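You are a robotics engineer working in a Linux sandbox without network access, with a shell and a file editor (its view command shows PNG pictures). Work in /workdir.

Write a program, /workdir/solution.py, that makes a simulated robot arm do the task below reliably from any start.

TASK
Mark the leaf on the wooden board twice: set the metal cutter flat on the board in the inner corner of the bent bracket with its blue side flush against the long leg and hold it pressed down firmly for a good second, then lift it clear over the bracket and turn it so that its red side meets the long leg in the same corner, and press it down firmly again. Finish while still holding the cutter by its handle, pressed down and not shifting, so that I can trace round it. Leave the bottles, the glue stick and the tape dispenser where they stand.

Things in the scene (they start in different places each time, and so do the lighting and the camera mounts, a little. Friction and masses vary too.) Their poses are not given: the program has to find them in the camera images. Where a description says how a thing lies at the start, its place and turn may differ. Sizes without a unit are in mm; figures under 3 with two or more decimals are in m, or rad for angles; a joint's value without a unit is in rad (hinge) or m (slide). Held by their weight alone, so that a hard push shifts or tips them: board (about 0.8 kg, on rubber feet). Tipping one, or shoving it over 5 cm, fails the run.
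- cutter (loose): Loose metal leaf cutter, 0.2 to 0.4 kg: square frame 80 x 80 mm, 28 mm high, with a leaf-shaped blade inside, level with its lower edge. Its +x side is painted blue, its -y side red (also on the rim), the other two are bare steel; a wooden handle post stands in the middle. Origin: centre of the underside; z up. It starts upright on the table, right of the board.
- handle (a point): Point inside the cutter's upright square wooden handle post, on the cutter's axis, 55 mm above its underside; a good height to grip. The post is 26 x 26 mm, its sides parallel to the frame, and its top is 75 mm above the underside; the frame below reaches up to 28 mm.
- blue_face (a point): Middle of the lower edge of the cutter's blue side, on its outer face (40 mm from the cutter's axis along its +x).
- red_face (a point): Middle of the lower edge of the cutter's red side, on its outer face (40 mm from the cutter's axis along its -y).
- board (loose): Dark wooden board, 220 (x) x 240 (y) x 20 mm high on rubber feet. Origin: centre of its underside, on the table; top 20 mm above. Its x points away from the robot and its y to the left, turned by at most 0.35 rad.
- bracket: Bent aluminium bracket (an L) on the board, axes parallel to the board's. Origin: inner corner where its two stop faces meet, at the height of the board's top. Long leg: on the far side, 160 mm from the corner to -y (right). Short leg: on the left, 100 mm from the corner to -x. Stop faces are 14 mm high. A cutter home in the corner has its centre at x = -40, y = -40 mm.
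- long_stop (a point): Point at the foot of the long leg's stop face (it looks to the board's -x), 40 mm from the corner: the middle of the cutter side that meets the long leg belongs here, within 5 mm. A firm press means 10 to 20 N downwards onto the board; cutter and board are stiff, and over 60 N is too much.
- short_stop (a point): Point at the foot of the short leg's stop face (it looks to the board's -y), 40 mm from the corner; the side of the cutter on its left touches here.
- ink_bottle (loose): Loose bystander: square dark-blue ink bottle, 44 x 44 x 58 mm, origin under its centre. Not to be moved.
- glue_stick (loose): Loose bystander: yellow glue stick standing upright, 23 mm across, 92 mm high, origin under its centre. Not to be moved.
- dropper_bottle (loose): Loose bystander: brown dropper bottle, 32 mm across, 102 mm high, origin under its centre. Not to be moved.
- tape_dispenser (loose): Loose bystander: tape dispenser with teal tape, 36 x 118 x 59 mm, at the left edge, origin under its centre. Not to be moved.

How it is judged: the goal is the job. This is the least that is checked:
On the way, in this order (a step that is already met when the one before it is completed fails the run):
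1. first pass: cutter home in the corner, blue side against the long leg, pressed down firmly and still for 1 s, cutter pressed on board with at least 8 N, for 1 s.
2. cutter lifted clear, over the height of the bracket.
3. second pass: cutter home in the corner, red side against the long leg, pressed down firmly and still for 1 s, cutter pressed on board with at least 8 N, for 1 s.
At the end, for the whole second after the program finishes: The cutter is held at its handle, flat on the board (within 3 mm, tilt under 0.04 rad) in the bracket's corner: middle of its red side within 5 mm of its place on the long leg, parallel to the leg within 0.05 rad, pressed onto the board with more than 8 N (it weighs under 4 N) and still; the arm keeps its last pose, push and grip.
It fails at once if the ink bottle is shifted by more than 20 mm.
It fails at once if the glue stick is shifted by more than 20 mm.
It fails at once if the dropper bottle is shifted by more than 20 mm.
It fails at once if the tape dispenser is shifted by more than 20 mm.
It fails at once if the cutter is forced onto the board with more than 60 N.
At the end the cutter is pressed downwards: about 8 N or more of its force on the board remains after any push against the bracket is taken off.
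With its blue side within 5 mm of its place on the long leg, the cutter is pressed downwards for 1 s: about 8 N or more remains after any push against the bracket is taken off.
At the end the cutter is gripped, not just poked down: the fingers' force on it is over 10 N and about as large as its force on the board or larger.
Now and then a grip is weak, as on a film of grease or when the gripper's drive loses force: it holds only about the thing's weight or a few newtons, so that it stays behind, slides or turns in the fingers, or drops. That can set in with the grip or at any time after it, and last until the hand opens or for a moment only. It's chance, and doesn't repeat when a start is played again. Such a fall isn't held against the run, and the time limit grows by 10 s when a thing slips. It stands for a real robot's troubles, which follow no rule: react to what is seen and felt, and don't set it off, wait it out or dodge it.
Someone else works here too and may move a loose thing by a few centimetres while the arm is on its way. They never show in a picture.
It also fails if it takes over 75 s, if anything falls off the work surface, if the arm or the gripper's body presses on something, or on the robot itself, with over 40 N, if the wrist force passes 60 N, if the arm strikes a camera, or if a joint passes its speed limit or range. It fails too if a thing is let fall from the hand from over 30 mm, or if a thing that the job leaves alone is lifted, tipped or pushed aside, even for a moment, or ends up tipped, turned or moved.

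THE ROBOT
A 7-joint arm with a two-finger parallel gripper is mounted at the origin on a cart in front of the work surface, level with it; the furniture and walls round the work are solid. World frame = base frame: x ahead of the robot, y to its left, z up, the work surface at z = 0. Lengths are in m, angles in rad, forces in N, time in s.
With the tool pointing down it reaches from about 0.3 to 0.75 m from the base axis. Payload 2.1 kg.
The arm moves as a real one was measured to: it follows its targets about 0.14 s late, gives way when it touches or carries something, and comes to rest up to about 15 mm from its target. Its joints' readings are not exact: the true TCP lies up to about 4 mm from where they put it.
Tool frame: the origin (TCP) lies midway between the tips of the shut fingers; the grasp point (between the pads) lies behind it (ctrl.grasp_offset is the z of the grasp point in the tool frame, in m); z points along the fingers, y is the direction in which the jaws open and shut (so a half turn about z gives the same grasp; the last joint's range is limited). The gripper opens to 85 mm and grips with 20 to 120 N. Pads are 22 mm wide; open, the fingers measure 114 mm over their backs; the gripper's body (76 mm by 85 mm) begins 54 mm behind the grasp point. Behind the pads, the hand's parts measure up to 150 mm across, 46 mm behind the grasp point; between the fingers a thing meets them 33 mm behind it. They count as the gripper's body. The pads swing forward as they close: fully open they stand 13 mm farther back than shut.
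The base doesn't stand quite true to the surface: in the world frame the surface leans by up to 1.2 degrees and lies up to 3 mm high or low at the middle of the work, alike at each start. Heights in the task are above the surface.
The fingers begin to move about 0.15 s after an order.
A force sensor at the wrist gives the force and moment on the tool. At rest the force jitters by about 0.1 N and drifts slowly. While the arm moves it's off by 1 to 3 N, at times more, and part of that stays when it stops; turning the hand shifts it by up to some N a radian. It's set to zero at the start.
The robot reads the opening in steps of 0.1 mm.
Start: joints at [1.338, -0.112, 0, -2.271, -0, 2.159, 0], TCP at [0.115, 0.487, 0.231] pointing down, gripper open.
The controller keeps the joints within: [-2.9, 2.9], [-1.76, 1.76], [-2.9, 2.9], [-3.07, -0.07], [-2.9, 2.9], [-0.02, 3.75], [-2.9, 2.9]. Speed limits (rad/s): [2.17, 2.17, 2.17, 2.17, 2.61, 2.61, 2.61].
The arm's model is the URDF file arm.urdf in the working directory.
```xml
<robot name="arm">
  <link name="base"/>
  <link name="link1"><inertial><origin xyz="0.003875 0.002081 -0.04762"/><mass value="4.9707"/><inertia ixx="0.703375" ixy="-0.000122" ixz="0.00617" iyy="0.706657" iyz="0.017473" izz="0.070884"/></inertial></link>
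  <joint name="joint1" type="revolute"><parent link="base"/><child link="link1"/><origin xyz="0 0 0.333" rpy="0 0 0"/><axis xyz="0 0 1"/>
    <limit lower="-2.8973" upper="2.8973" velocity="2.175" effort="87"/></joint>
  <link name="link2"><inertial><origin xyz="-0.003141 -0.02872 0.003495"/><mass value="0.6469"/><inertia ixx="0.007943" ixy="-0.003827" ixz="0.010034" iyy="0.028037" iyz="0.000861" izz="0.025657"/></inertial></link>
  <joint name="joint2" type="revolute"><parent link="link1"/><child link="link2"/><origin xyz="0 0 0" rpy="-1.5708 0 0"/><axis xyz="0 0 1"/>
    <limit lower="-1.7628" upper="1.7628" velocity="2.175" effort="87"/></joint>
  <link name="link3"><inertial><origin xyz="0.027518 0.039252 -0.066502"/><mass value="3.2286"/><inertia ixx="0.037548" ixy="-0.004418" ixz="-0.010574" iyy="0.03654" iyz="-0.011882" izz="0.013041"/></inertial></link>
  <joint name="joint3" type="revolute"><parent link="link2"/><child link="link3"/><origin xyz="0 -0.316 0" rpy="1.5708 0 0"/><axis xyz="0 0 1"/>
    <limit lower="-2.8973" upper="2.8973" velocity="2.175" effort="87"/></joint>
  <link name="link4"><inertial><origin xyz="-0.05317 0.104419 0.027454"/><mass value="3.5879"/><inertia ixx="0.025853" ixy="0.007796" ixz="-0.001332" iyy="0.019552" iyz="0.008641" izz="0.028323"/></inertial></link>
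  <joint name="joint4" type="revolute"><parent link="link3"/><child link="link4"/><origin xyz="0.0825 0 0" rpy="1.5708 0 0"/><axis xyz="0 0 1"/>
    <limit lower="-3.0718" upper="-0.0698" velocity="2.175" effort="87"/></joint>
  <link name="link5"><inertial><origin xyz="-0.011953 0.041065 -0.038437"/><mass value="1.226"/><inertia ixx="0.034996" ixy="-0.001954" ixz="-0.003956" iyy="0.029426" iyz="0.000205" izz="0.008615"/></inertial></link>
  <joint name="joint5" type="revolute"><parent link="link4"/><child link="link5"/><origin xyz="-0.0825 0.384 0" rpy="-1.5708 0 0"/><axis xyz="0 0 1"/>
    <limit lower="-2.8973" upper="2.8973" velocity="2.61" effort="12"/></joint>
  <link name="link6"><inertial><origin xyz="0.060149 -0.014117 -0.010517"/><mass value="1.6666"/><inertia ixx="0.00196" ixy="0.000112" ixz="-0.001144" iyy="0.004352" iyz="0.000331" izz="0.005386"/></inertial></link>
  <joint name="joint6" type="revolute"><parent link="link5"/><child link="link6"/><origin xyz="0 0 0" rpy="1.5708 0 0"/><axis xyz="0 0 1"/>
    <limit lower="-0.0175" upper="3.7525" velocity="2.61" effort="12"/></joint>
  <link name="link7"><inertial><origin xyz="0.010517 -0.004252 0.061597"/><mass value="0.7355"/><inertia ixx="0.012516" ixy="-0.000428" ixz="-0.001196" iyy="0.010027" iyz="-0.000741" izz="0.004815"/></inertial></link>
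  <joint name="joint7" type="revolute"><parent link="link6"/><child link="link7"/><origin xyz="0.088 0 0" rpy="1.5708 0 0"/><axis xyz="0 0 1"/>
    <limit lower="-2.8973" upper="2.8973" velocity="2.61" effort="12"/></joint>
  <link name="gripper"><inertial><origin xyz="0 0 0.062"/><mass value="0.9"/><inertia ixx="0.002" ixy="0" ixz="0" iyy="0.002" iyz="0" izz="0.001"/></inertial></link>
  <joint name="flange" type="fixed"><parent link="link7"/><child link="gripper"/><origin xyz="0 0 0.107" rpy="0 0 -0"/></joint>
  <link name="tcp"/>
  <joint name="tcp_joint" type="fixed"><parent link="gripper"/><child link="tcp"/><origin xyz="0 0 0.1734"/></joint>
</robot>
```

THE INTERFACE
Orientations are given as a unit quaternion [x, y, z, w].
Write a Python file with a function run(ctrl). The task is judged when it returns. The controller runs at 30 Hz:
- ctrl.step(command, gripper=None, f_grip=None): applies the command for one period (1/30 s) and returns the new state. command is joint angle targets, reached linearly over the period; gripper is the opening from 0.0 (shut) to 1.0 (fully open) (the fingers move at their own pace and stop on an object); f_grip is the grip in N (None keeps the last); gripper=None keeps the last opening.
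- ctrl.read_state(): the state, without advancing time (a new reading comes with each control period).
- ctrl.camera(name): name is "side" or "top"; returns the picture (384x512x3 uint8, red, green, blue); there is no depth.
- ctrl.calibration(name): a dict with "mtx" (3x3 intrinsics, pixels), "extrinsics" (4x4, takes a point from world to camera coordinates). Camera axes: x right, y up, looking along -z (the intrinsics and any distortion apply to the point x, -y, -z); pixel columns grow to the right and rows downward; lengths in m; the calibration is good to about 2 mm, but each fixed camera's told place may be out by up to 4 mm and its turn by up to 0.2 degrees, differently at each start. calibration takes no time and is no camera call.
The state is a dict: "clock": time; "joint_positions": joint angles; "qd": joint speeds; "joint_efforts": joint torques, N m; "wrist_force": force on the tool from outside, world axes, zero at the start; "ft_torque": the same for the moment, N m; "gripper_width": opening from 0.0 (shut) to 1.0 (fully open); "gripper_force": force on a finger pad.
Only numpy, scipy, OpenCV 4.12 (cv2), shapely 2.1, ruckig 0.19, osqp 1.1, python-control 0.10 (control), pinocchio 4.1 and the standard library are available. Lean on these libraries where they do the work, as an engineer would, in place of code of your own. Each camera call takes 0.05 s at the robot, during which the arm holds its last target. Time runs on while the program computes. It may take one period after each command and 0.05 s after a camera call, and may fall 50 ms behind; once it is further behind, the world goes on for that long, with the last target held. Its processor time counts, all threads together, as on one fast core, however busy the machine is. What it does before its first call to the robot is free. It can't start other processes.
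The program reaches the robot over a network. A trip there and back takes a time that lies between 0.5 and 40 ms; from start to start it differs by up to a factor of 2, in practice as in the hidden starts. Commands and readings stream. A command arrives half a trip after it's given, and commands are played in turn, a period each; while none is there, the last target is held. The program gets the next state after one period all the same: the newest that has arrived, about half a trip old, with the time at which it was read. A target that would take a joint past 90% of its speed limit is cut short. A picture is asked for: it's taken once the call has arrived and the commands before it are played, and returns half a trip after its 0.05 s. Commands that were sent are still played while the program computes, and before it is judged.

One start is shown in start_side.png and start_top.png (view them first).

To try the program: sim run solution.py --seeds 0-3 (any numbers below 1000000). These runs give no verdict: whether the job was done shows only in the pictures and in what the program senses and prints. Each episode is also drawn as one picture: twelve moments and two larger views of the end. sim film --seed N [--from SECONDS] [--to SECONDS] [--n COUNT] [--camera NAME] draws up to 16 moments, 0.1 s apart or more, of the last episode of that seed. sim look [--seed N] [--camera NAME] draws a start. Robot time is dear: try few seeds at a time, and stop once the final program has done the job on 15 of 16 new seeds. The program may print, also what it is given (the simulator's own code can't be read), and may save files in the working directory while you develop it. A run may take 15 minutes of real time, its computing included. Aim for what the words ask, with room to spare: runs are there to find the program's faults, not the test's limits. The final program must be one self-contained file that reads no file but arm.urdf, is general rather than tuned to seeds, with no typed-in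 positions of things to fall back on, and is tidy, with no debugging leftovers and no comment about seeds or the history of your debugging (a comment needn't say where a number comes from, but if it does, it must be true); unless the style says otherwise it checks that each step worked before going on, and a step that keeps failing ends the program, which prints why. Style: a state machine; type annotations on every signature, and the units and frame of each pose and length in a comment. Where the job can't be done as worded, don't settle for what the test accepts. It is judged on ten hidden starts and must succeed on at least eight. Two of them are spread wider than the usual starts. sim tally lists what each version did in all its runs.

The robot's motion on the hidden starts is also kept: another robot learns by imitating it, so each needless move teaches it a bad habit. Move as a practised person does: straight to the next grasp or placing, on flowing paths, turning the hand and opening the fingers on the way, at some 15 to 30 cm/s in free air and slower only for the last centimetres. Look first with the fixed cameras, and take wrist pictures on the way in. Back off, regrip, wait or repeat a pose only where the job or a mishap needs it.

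View /workdir/start_side.png

View /workdir/start_top.png

```bash
cd /workdir; ls -la; sim --help; sim run --help; sim look --help; sim film --help; nproc; python -V
```

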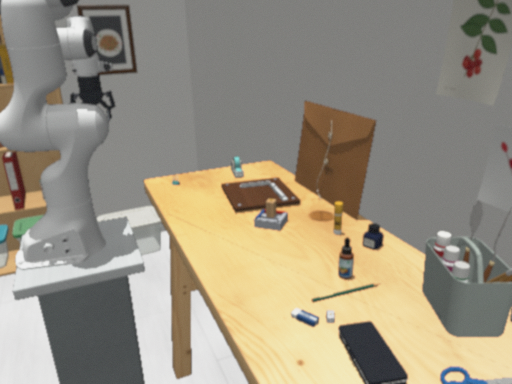

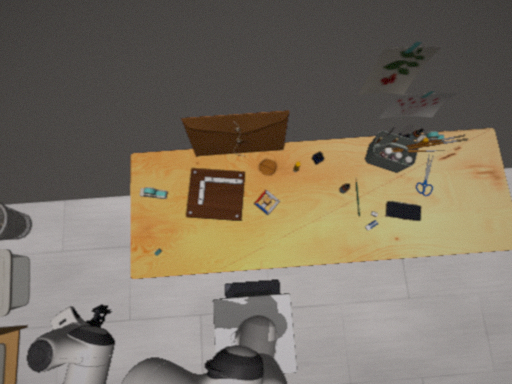

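```text
total 584
drwxr-xr-x  3 agent agent   4096 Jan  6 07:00 .
drwxr-xr-x 23 root  root    4096 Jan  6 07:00 ..
-rw-r--r--  1 agent agent   3563 Jan  1  1970 arm.urdf
drwxr-xr-x  2 agent agent   4096 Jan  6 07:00 pics
-rw-r--r--  1 agent agent 273412 Jan  1  1970 start_side.png
-rw-r--r--  1 agent agent 305350 Jan  1  1970 start_top.png
usage: sim [-h] {run,look,film,tally} ...

positional arguments:
  {run,look,film,tally}

options:
  -h, --help            show this help message and exit
usage: sim run [-h] [--seeds SEEDS] [--film] program

positional arguments:
  program

options:
  -h, --help     show this help message and exit
  --seeds SEEDS
  --film
usage: sim look [-h] [--seed SEED] [--camera CAMERA]

options:
  -h, --help       show this help message and exit
  --seed SEED
  --camera CAMERA
usage: sim film [-h] [--seed SEED] [--from START] [--to STOP] [--n N]
                [--camera CAMERA]

options:
  -h, --help       show this help message and exit
  --seed SEED
  --from START
  --to STOP
  --n N
  --camera CAMERA
4
Python 3.13.15
```

```bash
cd /workdir; mkdir -p data; cat > grab.py <<'E'
import numpy as np, pickle, time, os, glob
def run(ctrl):
    s=ctrl.read_state()
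    d={'s':s}
    for c in ('top','side'):
        d[c]=[ctrl.camera(c) for _ in range(2)]; d[c+'_cal']=ctrl.calibration(c)
    n=len(glob.glob('data/g*.pkl'))
    pickle.dump(d,open(f'data/g{n:02d}.pkl','wb'))
    if n==0: print(s,d['top_cal'],d['side_cal'],ctrl.grasp_offset,[a for a in dir(ctrl) if a[0]!='_'],ctrl.read_state())
E
time sim run grab.py --seeds 0-11; ls data pics; sim tally
```

```text
seed 0: ran (1.53 s)
  peaks (forces smoothed over 0.04 s; joint_speed as a share of its limit): {'wrist_N': 0.03, 'joint_speed': 0.0}
seed 1: ran (1.53 s)
  peaks (forces smoothed over 0.04 s; joint_speed as a share of its limit): {'wrist_N': 0.03, 'joint_speed': 0.0}
seed 2: ran (1.53 s)
  peaks (forces smoothed over 0.04 s; joint_speed as a share of its limit): {'wrist_N': 0.03, 'joint_speed': 0.0}
  printed:
    {'clock': 0.0, 'joint_positions': array([ 1.33800970e+00, -1.11163104e-01, -1.23287636e-03, -2.27022708e+00,
           -5.25747812e-06,  2.15913910e+00,  1.56328359e-06]), 'qd': array([ 0.00155667,  0.00106434,  0.00170518, -0.00205047,  0.00127278,
            0.00067748,  0.00036067]), 'joint_efforts': array([ 4.66872956e-02, -2.64973377e+01,  2.36519755e-03,  2.23758736e+01,
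            5.77136887e-01,  2.45399153e+00, -4.65493055e-02]), 'wrist_force': array([0., 0., 0.]), 'ft_torque': array([ 0.00059466,  0.00310236, -0.00168966]), 'gripper_force': 0.0, 'gripper_width': 1.0003747072599531} {'mtx': array([[321.02533224,   0.        , 252.94096865],
           [  0.        , 321.02533224, 195.63732841],
           [  0.        ,   0.        ,   1.        ]]), 'extrinsics': array([[-0.02871132, -0.99943896, -0.01724581, -0.00570491],
           [ 0.98370417, -0.03131433,  0.17704664, -0.53458203],
           [-0.17748735, -0.01188154,  0.98405136, -1.30559977],
           [ 0.        ,  0.        ,  0.        ,  1.        ]])} {'mtx': array([[432.78539739,   0.        , 254.62459804],
           [  0.        , 432.78539739, 195.87677804],
           [  0.        ,   0.        ,   1.        ]]), 'extrinsics': array([[ 0.91337137, -0.40649965, -0.02260048, -0.5024095 ],
           [ 0.16667557,  0.32270541,  0.93170836, -0.16161902],
           [-0.37144583, -0.85476269,  0.36250344, -1.16717811],
           [ 0.        ,  0.        ,  0.        ,  1.        ]])} -0.0187 ['MotionError', 'calibration', 'camera', 'grasp_offset', 'read_state', 'step'] {'clock': 0.2333, 'joint_positions': array([ 1.33799248e+00, -1.11167783e-01, -1.23860776e-03, -2.27022302e+00,
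           -1.22045519e-05,  2.15912771e+00,  1.16722495e-05]), 'qd': array([-0.00288623,  0.00120136,  0.00027956,  0.00149042, -0.00078153,
           -0.0015715 ,  0.00188257]), 'joint_efforts': array([ 6.85879724e-02, -2.65150739e+01,  1.50590795e-02,  2.23670858e+01,
            5.65343890e-01,  2.43931075e+00, -2.81261401e-02]), 'wrist_force': array([-0.08242207, -0.00578242, -0.15382627]), 'ft_torque': array([0.0003426 , 0.00547074, 0.00024214]), 'gripper_force': 0.0, 'gripper_width': 1.0003747072599531}
seed 3: ran (1.52 s)
  peaks (forces smoothed over 0.04 s; joint_speed as a share of its limit): {'wrist_N': 0.03, 'joint_speed': 0.0}
seed 4: ran (1.53 s)
  peaks (forces smoothed over 0.04 s; joint_speed as a share of its limit): {'wrist_N': 0.03, 'joint_speed': 0.0}
seed 5: ran (1.53 s)
  peaks (forces smoothed over 0.04 s; joint_speed as a share of its limit): {'wrist_N': 0.03, 'joint_speed': 0.0}
seed 6: ran (1.52 s)
  peaks (forces smoothed over 0.04 s; joint_speed as a share of its limit): {'wrist_N': 0.03, 'joint_speed': 0.0}
seed 7: ran (1.52 s)
  peaks (forces smoothed over 0.04 s; joint_speed as a share of its limit): {'wrist_N': 0.03, 'joint_speed': 0.0}
seed 8: ran (1.53 s)
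  peaks (forces smoothed over 0.04 s; joint_speed as a share of its limit): {'wrist_N': 0.03, 'joint_speed': 0.0}
seed 9: ran (1.53 s)
  peaks (forces smoothed over 0.04 s; joint_speed as a share of its limit): {'wrist_N': 0.03, 'joint_speed': 0.0}
seed 10: ran (1.53 s)
  peaks (forces smoothed over 0.04 s; joint_speed as a share of its limit): {'wrist_N': 0.03, 'joint_speed': 0.0}
seed 11: ran (1.52 s)
  peaks (forces smoothed over 0.04 s; joint_speed as a share of its limit): {'wrist_N': 0.03, 'joint_speed': 0.0}
12 run
data:
g00.pkl
g01.pkl
g02.pkl
g03.pkl
g04.pkl
g05.pkl
g06.pkl
g07.pkl
g08.pkl
g09.pkl
g10.pkl
g11.pkl

pics:
version 1, grab.py: 12 runs, on seeds 0-11; peak wrist force 0 N, highest fall 0 mm, largest shift of a thing to be left alone 0 mm
The program as it stands hasn't run.

real	0m57.482s
user	0m0.043s
sys	0m0.004s
```

```bash
cd /workdir; cat > rect.py <<'E'
import numpy as np, pickle, cv2, glob
def proj(cal,P):
    c=P@cal['extrinsics'][:3,:3].T+cal['extrinsics'][:3,3]
    K=cal['mtx']
    return np.stack([K[0,0]*c[...,0]/-c[...,2]+K[0,2],K[1,1]*-c[...,1]/-c[...,2]+K[1,2]],-1)
def crop(im,cal,P,w,h,s):
    u=proj(cal,np.array(P)).astype(int)
    return cv2.resize(im[u[1]-h:u[1]+h,u[0]-w:u[0]+w],None,fx=s,fy=s,interpolation=cv2.INTER_CUBIC)
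if __name__=='__main__':
  T=[];S=[]
  for f in sorted(glob.glob('data/g*.pkl'))[:12]:
    d=pickle.load(open(f,'rb'))
    print(np.linalg.inv(d['top_cal']['extrinsics'])[:3,3],np.linalg.inv(d['side_cal']['extrinsics'])[:3,3],d['top_cal']['mtx'][0],np.std(d['top'][0].astype(float)-d['top'][1]))
    T.append(crop(d['top'][0],d['top_cal'],[.55,.05,0],90,60,3))
    S.append(crop(d['side'][0],d['side_cal'],[.55,.05,0],90,60,3))
  for n,L in (('t',T),('s',S)):
    cv2.imwrite(f'{n}.png',np.vstack([np.hstack(L[i:i+3]) for i in range(0,12,3)])[...,::-1])
E
python rect.py
```

View /workdir/t.png

View /workdir/s.png

```text
[ 0.29397934 -0.03795432  1.37932478] [ 0.05228096 -1.14973425  0.56233318] [321.02533224   0.         252.94096865] 3.287155708069035
[ 0.30945812 -0.03845936  1.37464438] [ 0.029884   -1.1530483   0.55866824] [321.02533224   0.         252.94096865] 3.213555299372817
[ 0.3094365  -0.03112647  1.35274163] [ 0.04776001 -1.14350123  0.56766505] [321.02533224   0.         252.94096865] 3.29903497655489
[ 0.30718941 -0.01970973  1.35575102] [ 0.03021261 -1.14847642  0.54466912] [321.02533224   0.         252.94096865] 3.187388759555501
[ 0.31121413 -0.03260461  1.35019733] [ 0.03687002 -1.14154731  0.56820033] [321.02533224   0.         252.94096865] 3.209812678268586
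[ 0.29369555 -0.05156179  1.37891767] [ 0.03390174 -1.15563453  0.56724133] [321.02533224   0.         252.94096865] 3.3394526544076926
[ 0.31125588 -0.02110727  1.34904094] [ 0.03249545 -1.16853736  0.53750794] [321.02533224   0.         252.94096865] 3.5158277562293803
[ 0.28503169 -0.03234504  1.37964566] [ 0.05980226 -1.15334998  0.55232769] [321.02533224   0.         252.94096865] 3.3212051078974407
[ 0.28393839 -0.02483921  1.36961239] [ 0.05928149 -1.13942144  0.56032658] [321.02533224   0.         252.94096865] 3.2240233605621667
[ 0.28136319 -0.03821168  1.37556527] [ 0.04936629 -1.16892616  0.5520387 ] [321.02533224   0.         252.94096865] 3.2801236744961693
[ 0.29749463 -0.03490505  1.38267474] [ 0.0449835  -1.12993351  0.5433595 ] [321.02533224   0.         252.94096865] 3.067600776175763
[ 0.28701328 -0.03349159  1.3498508 ] [ 0.03476981 -1.15100406  0.54750752] [321.02533224   0.         252.94096865] 3.2692323926885885
```

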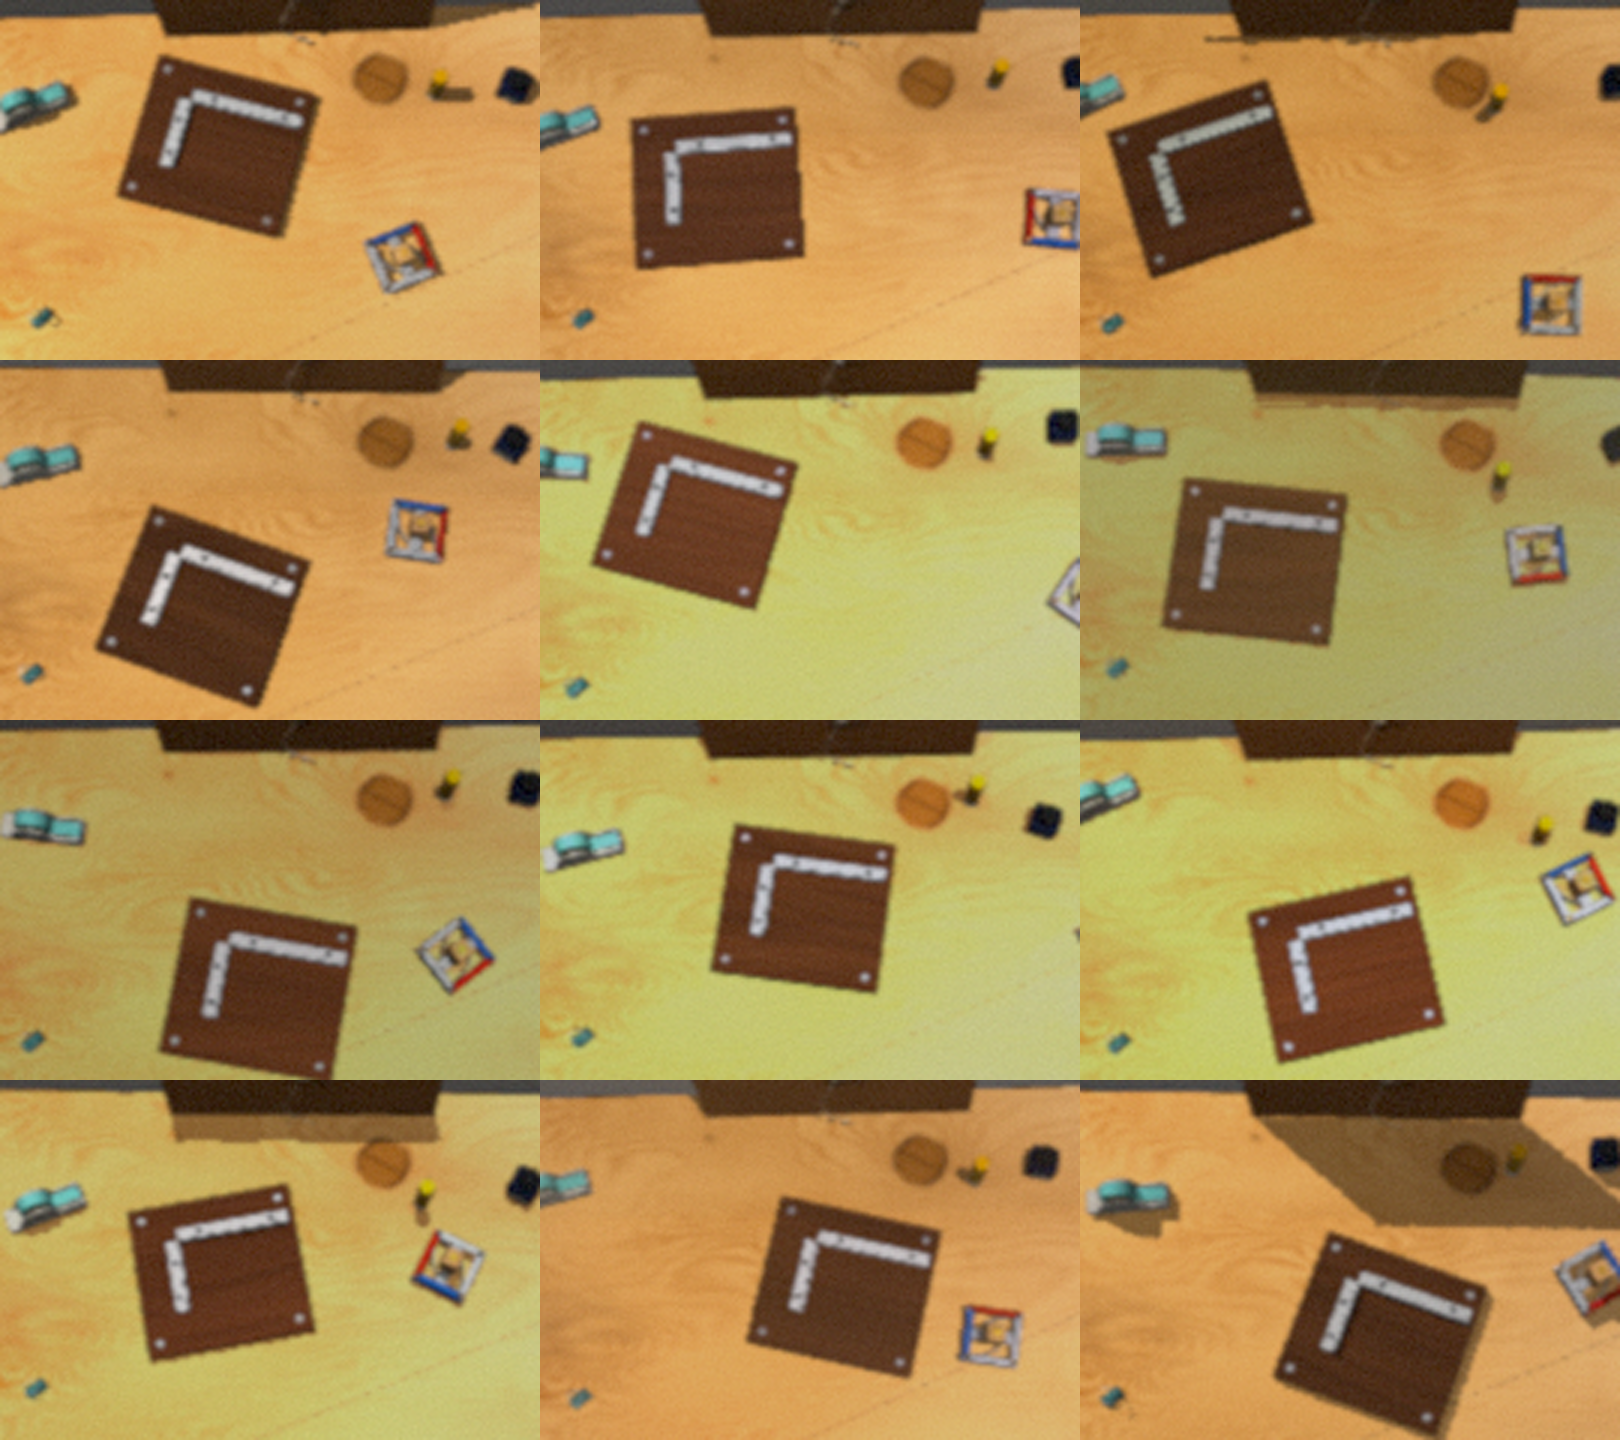

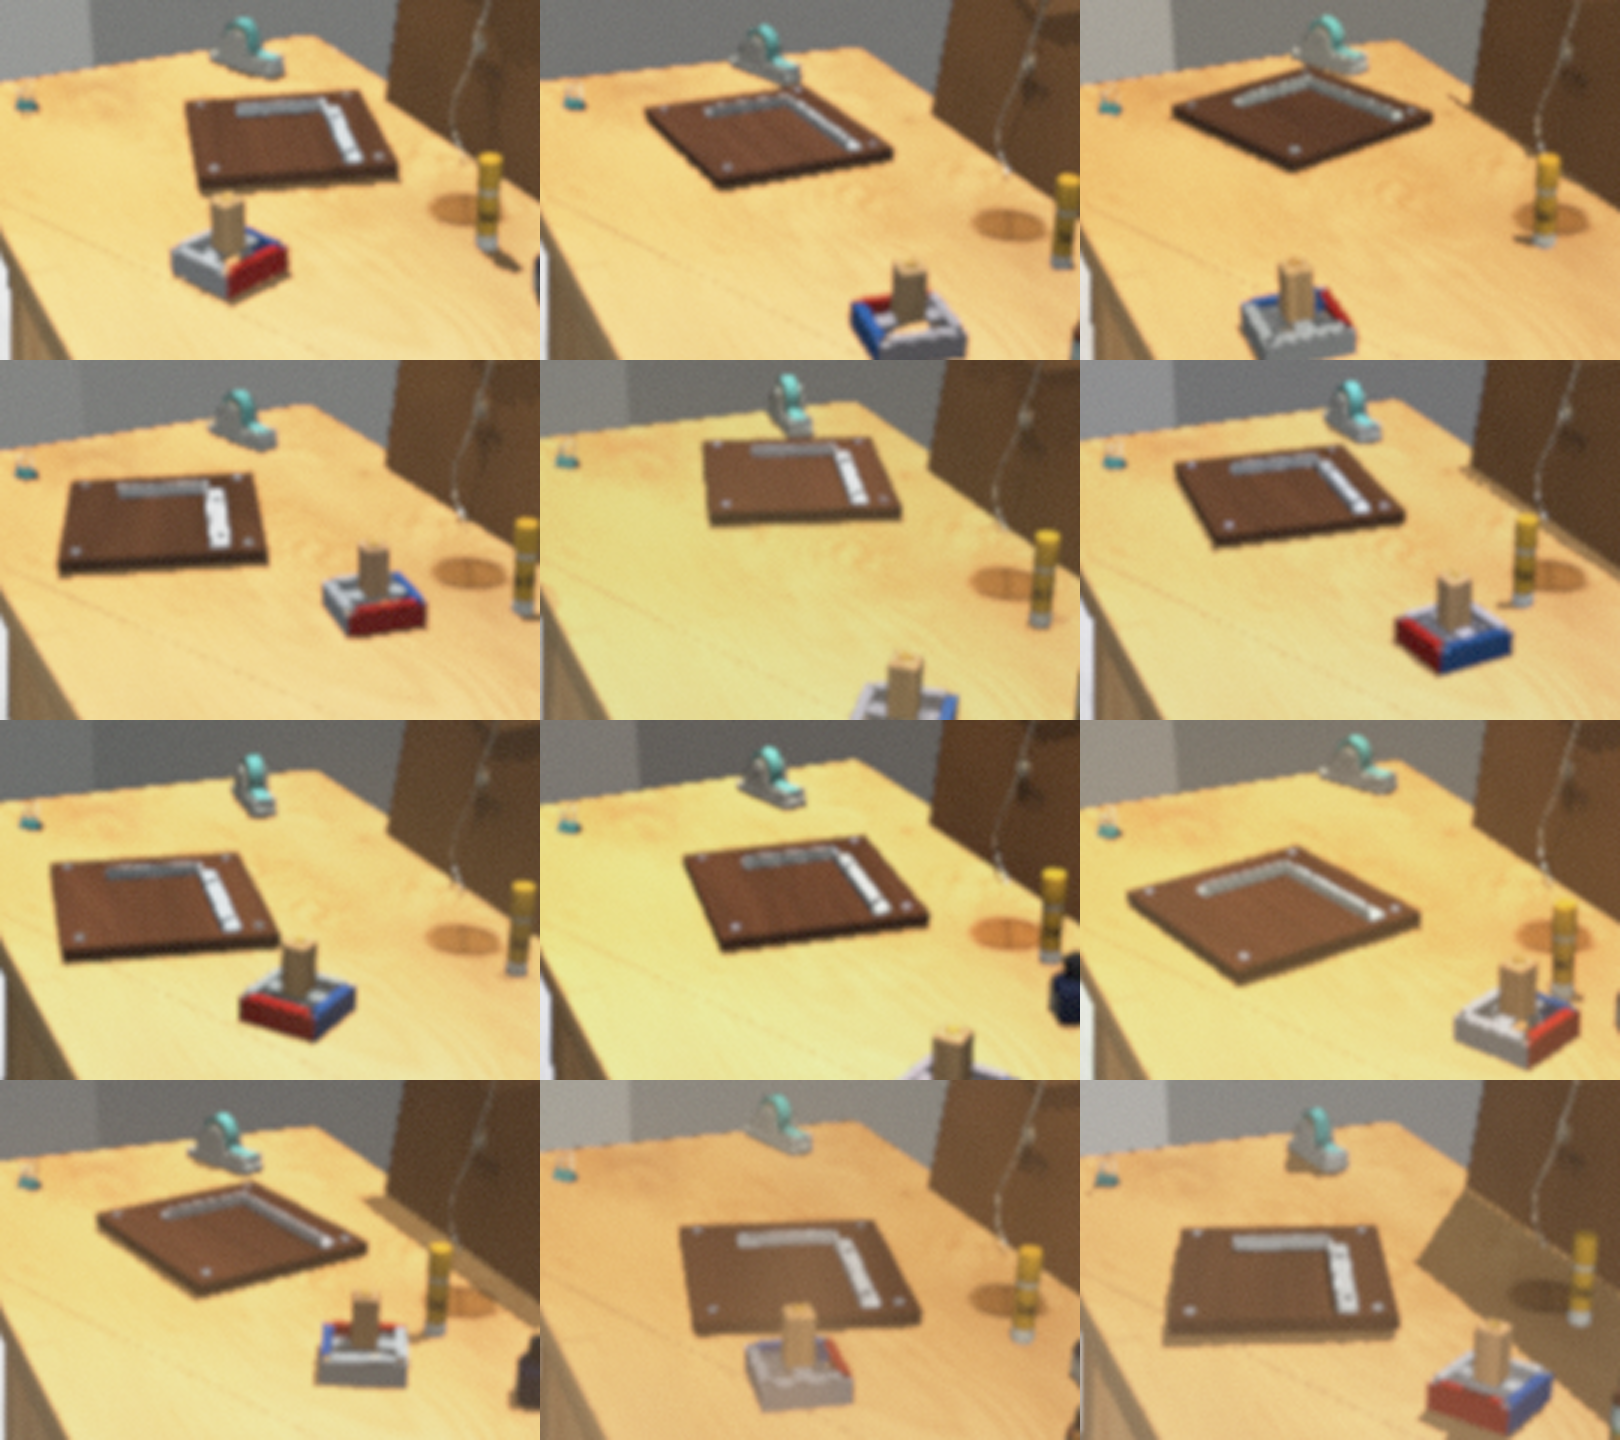

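```bash
cd /workdir; sim look --seed 3; sim look --seed 3 --camera foo; ls -la pics; python - <<'E'
from rect import *
L=[];M=[]
for f in sorted(glob.glob('data/g*.pkl'))[:12]:
    d=pickle.load(open(f,'rb'))
    im=(d['top'][0]/2+d['top'][1]/2).astype(np.float32)
    X,Y=np.meshgrid(np.arange(.8,.25,-.002),np.arange(.5,-.5,-.002),indexing='ij')
    u=proj(d['top_cal'],np.stack([X,Y,0*X+.02],-1)).astype(np.float32)
    L.append(cv2.remap(im,u[...,0],u[...,1],cv2.INTER_CUBIC))
cv2.imwrite('t.png',np.vstack([np.hstack(L[i:i+3]) for i in range(0,12,3)])[...,::-1])
E
```

View /workdir/t.png

```text
picture: /workdir/pics/look_1.png
total 276
drwxr-xr-x 2 agent agent   4096 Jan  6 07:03 .
drwxr-xr-x 4 agent agent   4096 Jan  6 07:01 ..
-rw-r--r-- 1 agent agent 273823 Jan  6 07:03 look_1.png
refused: cameras: side, top
[ WARN:0@0.930] global loadsave.cpp:1063 imwrite_ Unsupported depth image for selected encoder is fallbacked to CV_8U.
```

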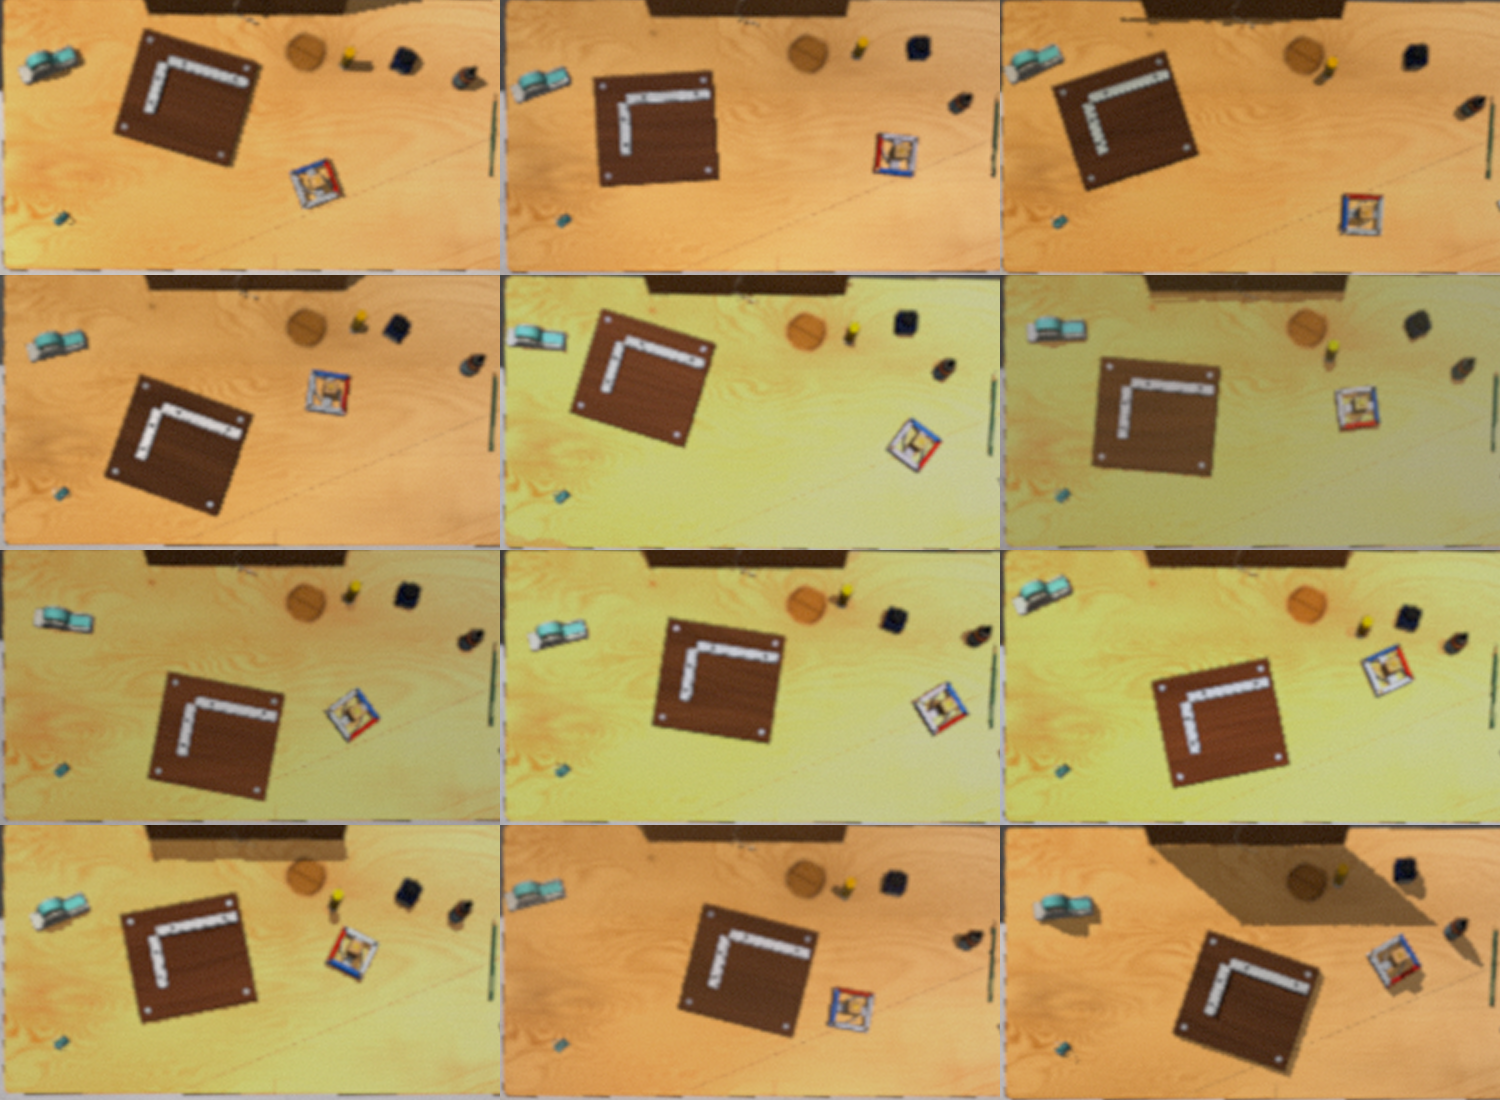

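```bash
cd /workdir; cat > v0.py <<'E'
import numpy as np, cv2, pickle, glob
from scipy.spatial.transform import Rotation as Rot
from scipy.optimize import least_squares
class View:
    def __init__(s,im,cal):
        s.im=im.astype(np.float32); E=cal['extrinsics']; s.P=cal['mtx']@np.diag([1,-1,-1])@E[:3]; s.eye=np.linalg.inv(E)[:3,3]
    def proj(s,p):
        h=p@s.P[:,:3].T+s.P[:,3]; return h[...,:2]/h[...,2:]
    def plan(s,xs,ys,z):
        X,Y=np.meshgrid(xs,ys,indexing='ij'); u=s.proj(np.stack([X,Y,0*X+z],-1)).astype(np.float32)
        return cv2.remap(s.im,u[...,0],u[...,1],cv2.INTER_LINEAR)
def load():
    for f in sorted(glob.glob('data/g*.pkl')):
        d=pickle.load(open(f,'rb')); yield [View(d[c][0]/2+d[c][1]/2,d[c+'_cal']) for c in('top','side')]
def Rz(a): return Rot.from_euler('z',a).as_matrix()
def quad(x0,x1,y0,y1,z): return np.array([[x0,y0,z],[x1,y0,z],[x1,y1,z],[x0,y1,z]])
def sides(x0,x1,y0,y1,z0,z1):
    q=quad(x0,x1,y0,y1,z0);t=quad(x0,x1,y0,y1,z1)
    return [np.array([q[i],q[(i+1)%4],t[(i+1)%4],t[i]]) for i in range(4)] # -y +x +y -x
def box(*a): return sides(*a)+[quad(*a[:4],a[5])]
def board(bx,by,t=.003,w=.02,h=.003,g=0,L=.16,S=.1,zb=.003):
    F=box(-.11,.11,-.12,.12,zb,.02);lab=[1,2,3,4,5]
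    for b in [(bx,bx+w,by-L,by-g,.02,.02+h),(bx-S,bx-g,by,by+w,.02,.02+h),(bx,bx+t,by-L,by-g,.02,.034),(bx-S,bx-g,by,by+t,.02,.034)]:
        F+=box(*b);lab+=[6,7,8,9,10]
    return np.array(F),lab
def cutter(t=.008,bw=.008,bz=.028):
    a=.04;b=a-t
    F=[f[::-1] for f in sides(-b,b,-b,b,0,.028)];lab=[1,2,3,4]
    F+=[quad(-bw,bw,-b,b,bz),quad(-b,b,-bw,bw,bz)];lab+=[5,6]
    F+=[quad(-a,a,b,a,.028),quad(-a,-b,-a,a,.028),quad(-a,a,-a,-b,.028),quad(b,a,-a,a,.028)];lab+=[7,7,8,9]
    F+=sides(-a,a,-a,a,0,.028);lab+=[10,11,12,13]
    F+=box(-.013,.013,-.013,.013,.028,.075);lab+=[14,15,16,17,18]
    return np.array(F),lab
SS=8
def frac(v,F,lab,roi,sig=.7):
    n=np.cross(F[:,1]-F[:,0],F[:,2]-F[:,1]); vis=((v.eye-F[:,0])*n).sum(1)>0
    u=((v.proj(F)-roi[:2]+.5)*SS-.5)*16
    L=np.zeros((roi[3]*SS,roi[2]*SS),np.uint8)
    for i in np.flatnonzero(vis): cv2.fillConvexPoly(L,u[i].round().astype(np.int32),lab[i],8,4)
    return np.stack([cv2.GaussianBlur(cv2.resize((L==k).astype(np.float32),tuple(roi[2:]),interpolation=cv2.INTER_AREA),(0,0),sig) for k in range(max(lab)+1)],-1)
def roi_of(v,F,m=5):
    u=v.proj(F.reshape(-1,3));a=u.min(0).astype(int)-m;b=u.max(0).astype(int)+m+1;return np.r_[a,b-a]
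def fit(vs,mk,p,steps,it=8,sig=.7):
    p=np.array(p,float)
    for _ in range(it):
        Js=[];rs=[];out=[]
        for v in vs:
            F,lab=mk(p);roi=roi_of(v,F);A=frac(v,F,lab,roi,sig)
            I=v.im[roi[1]:roi[1]+roi[3],roi[0]:roi[0]+roi[2]]
            m=(A[...,0]>.97).astype(np.float32)
            bg=(cv2.GaussianBlur(I*m[...,None],(0,0),1.5)+1e-3*I[m>0].mean(0))/(cv2.GaussianBlur(m,(0,0),1.5)+1e-3)[...,None]
            B=A[...,1:].reshape(-1,A.shape[2]-1);y=(I-A[...,:1]*bg).reshape(-1,3)
            C=np.linalg.solve(B.T@B+.05*np.eye(B.shape[1]),B.T@y+.05*100)
            syn=lambda A:A[...,1:]@C+A[...,:1]*bg
            r=I-syn(A);w=1/np.sqrt(1+(r**2).sum(-1,keepdims=True)/30**2)
            J=[((syn(frac(v,*mk(p+s),roi,sig))-syn(frac(v,*mk(p-s),roi,sig)))*w).ravel()/2 for s in np.diag(steps)]
            Js.append(np.array(J).T);rs.append((r*w).ravel());out.append((I,syn(A)))
        J=np.vstack(Js);r=np.concatenate(rs)
        p+=np.clip(np.linalg.solve(J.T@J+10*np.eye(len(p)),J.T@r),-3,3)*steps
    return p,out,np.sqrt((r**2).mean())
def place(m,x,y,z,a): return m[0]@Rz(a).T+[x,y,z],m[1]
def coarse(v):
    xs=np.arange(.25,.8,.004);ys=np.arange(-.5,.5,.004)
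    I=v.plan(xs,ys,.02);g=I[...,1];m=(g<.55*np.median(g)).astype(np.uint8)
    m=cv2.morphologyEx(m,cv2.MORPH_OPEN,np.ones((3,3)))
    n,l,st,_=cv2.connectedComponentsWithStats(m);st[0,4]=0
    k=np.argmax(st[:,4]*(st[:,2]<90));(cy,cx),wh,an=cv2.minAreaRect(np.argwhere(l==k)[:,::-1].astype(np.float32))
    b=[.25+cx*.004,-.5+cy*.004,-np.radians((an+45)%90-45)]
    I=v.plan(xs,ys,.028);s=I.sum(-1)+30
    bl=np.maximum((I[...,2]-I[...,0])/s,0);rd=np.maximum((I[...,0]-I[...,1]-I[...,2])/s,0)
    best=(0,)
    for a in np.arange(0,6.28,.1):
        T=np.zeros((2,31,31),np.float32)
        for j,q in enumerate([quad(.032,.04,-.04,.04,0),quad(-.04,.04,-.04,-.032,0)]):
            cv2.fillConvexPoly(T[j],(((q@Rz(a).T)[:,1::-1]/.004+15)*16).astype(np.int32),1,8,4)
        S=cv2.filter2D(bl,-1,T[0])*cv2.filter2D(rd,-1,T[1]);i=np.unravel_index(S.argmax(),S.shape)
        if S[i]>best[0]:best=(S[i],xs[i[0]],ys[i[1]],a)
    return b,best[1:]
if __name__=='__main__':
    np.set_printoptions(precision=4,suppress=True,linewidth=200)
    res=[];BA=[];CA=[];pics=[]
    for vs in load():
        b,c=coarse(vs[0])
        pb,o,e=fit(vs[:1],lambda p:place(board(p[3],p[4]),p[0],p[1],0,p[2]),[*b,.055,.06],[.002,.002,.02,.002,.002],10)
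        pb2,o,e2=fit(vs[1:],lambda p:place(board(p[3],p[4]),p[0],p[1],0,p[2]),pb,[.002,.002,.02,.002,.002],10)
        pc,o1,e3=fit(vs[:1],lambda p:place(cutter(),p[0],p[1],0,p[2]),c,[.002,.002,.04])
        pc2,o2,e4=fit(vs[1:],lambda p:place(cutter(),p[0],p[1],0,p[2]),pc,[.002,.002,.04],12)
        print(pb,(pb2-pb)*1e3,pc,(pc2-pc)*1e3,np.round([e,e2,e3,e4],1))
        res.append((pb,pb2,pc,pc2))
        def loc(x,y,a,z,r,n):
            X,Y=np.meshgrid(np.linspace(r,-r,n),np.linspace(r,-r,n),indexing='ij');u=vs[0].proj(np.stack([X,Y,0*X+z],-1)@Rz(a).T+[x,y,0]).astype(np.float32)
            return cv2.remap(vs[0].im,u[...,0],u[...,1],cv2.INTER_CUBIC)
        cc=pb[:2]+(Rz(pb[2])@[pb[3],pb[4],0])[:2]
        BA.append(loc(*cc,pb[2],.027,.2,800));CA.append(loc(*pc,.028,.05,800))
        pics.append(np.vstack([cv2.resize(x,(130,130),interpolation=cv2.INTER_NEAREST) for x in (*o1[0],*o2[0])]))
    pickle.dump(res,open('data/res.pkl','wb'))
    cv2.imwrite('t.png',np.vstack([np.hstack([np.mean(BA,0),np.mean(CA,0)])[:,:1560],np.hstack(pics)]).clip(0,255).astype(np.uint8)[...,::-1])
E
time python v0.py
```

View /workdir/t.png

```text
[ 0.6044  0.1283 -0.2882  0.0523  0.054 ] [-1.9417  7.5956 -1.5698  1.3169  7.6129] [ 0.4332 -0.1313  0.3584] [ -2.4641   1.5451 -15.4012] [4.7 6.3 6.4 7.2]
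[0.5434 0.1881 0.0589 0.0522 0.0528] [ 1.8751 -4.0625 -8.3702 -2.2327  0.9098] [ 0.4918 -0.2909  3.0319] [ -1.9666  -6.22   -25.5117] [4.8 5.8 6.5 7.6]
[0.5595 0.2498 0.3126 0.0533 0.0522] [ 6.4013 -5.9918 -9.4026 -1.1235  1.0184] [ 0.3716 -0.223   1.5238] [  3.4941 -12.7198 -30.9761] [4.4 5.5 6.6 6.4]
[ 0.4601  0.1437 -0.3404  0.0509  0.0534] [-4.23   -1.6569 -1.684  -0.959   4.2351] [ 0.5652 -0.1556  6.1466] [ -6.5195  -6.7441 -49.0065] [4.5 5.8 6.3 6.6]
[ 0.5941  0.2151 -0.3     0.0526  0.0529] [ 2.2676 -0.0817  1.9862  0.2833  1.7459] [ 0.4614 -0.3277  5.6407] [  1.1529 -11.2688  22.0234] [4.3 5.  5.5 6.3]
[ 0.5182  0.1888 -0.0877  0.0517  0.052 ] [ 4.136   8.5515 -7.6922  1.4322  3.2767] [ 0.5347 -0.2144  4.8391] [  1.2605   2.8516 -18.2647] [3.9 5.1 5.1 6.9]
[ 0.428   0.0683 -0.1904  0.0514  0.0516] [-6.0281 -0.4049 -3.6972  1.6656  5.3805] [ 0.4716 -0.2041  5.3476] [-5.6717 -2.4025 32.3938] [4.7 5.4 5.  8.1]
[ 0.5387  0.0632 -0.1535  0.0527  0.0527] [ 0.9271  6.4058 -1.1371  0.5695  2.3974] [ 0.4847 -0.3808  5.268 ] [-0.6714 -3.5567 10.6686] [5.2 5.  6.1 7.6]
[0.4549 0.0599 0.2007 0.0522 0.052 ] [ 3.4179 -9.4749 -6.7239 -1.7494  2.9571] [ 0.5602 -0.2749  0.43  ] [ -0.1398 -11.0443  10.6015] [5.  4.2 6.  6.6]
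[0.5358 0.1234 0.1908 0.0527 0.052 ] [-10.6641   1.9124  -7.1498   1.6732   3.1793] [ 0.5443 -0.2044  2.6871] [-10.683   -4.8375 -28.2235] [5.2 4.8 6.4 6.7]
[ 0.5094  0.0048 -0.2479  0.0523  0.0516] [-0.9293  3.9734 -0.3449 -0.6599  3.8897] [ 0.4315 -0.2013  1.4035] [ -0.8776   1.1503 -13.1395] [4.5 5.7 6.3 5.4]
[ 0.4473  0.0078 -0.3324  0.0531  0.0532] [ 4.1825 -2.0292 -0.9905 -0.1769 13.4666] [ 0.529  -0.2886  5.2721] [ 7.069   1.2136 24.821 ] [4.9 6.1 6.9 5.4]

real	0m57.220s
user	0m50.452s
sys	0m7.593s
```

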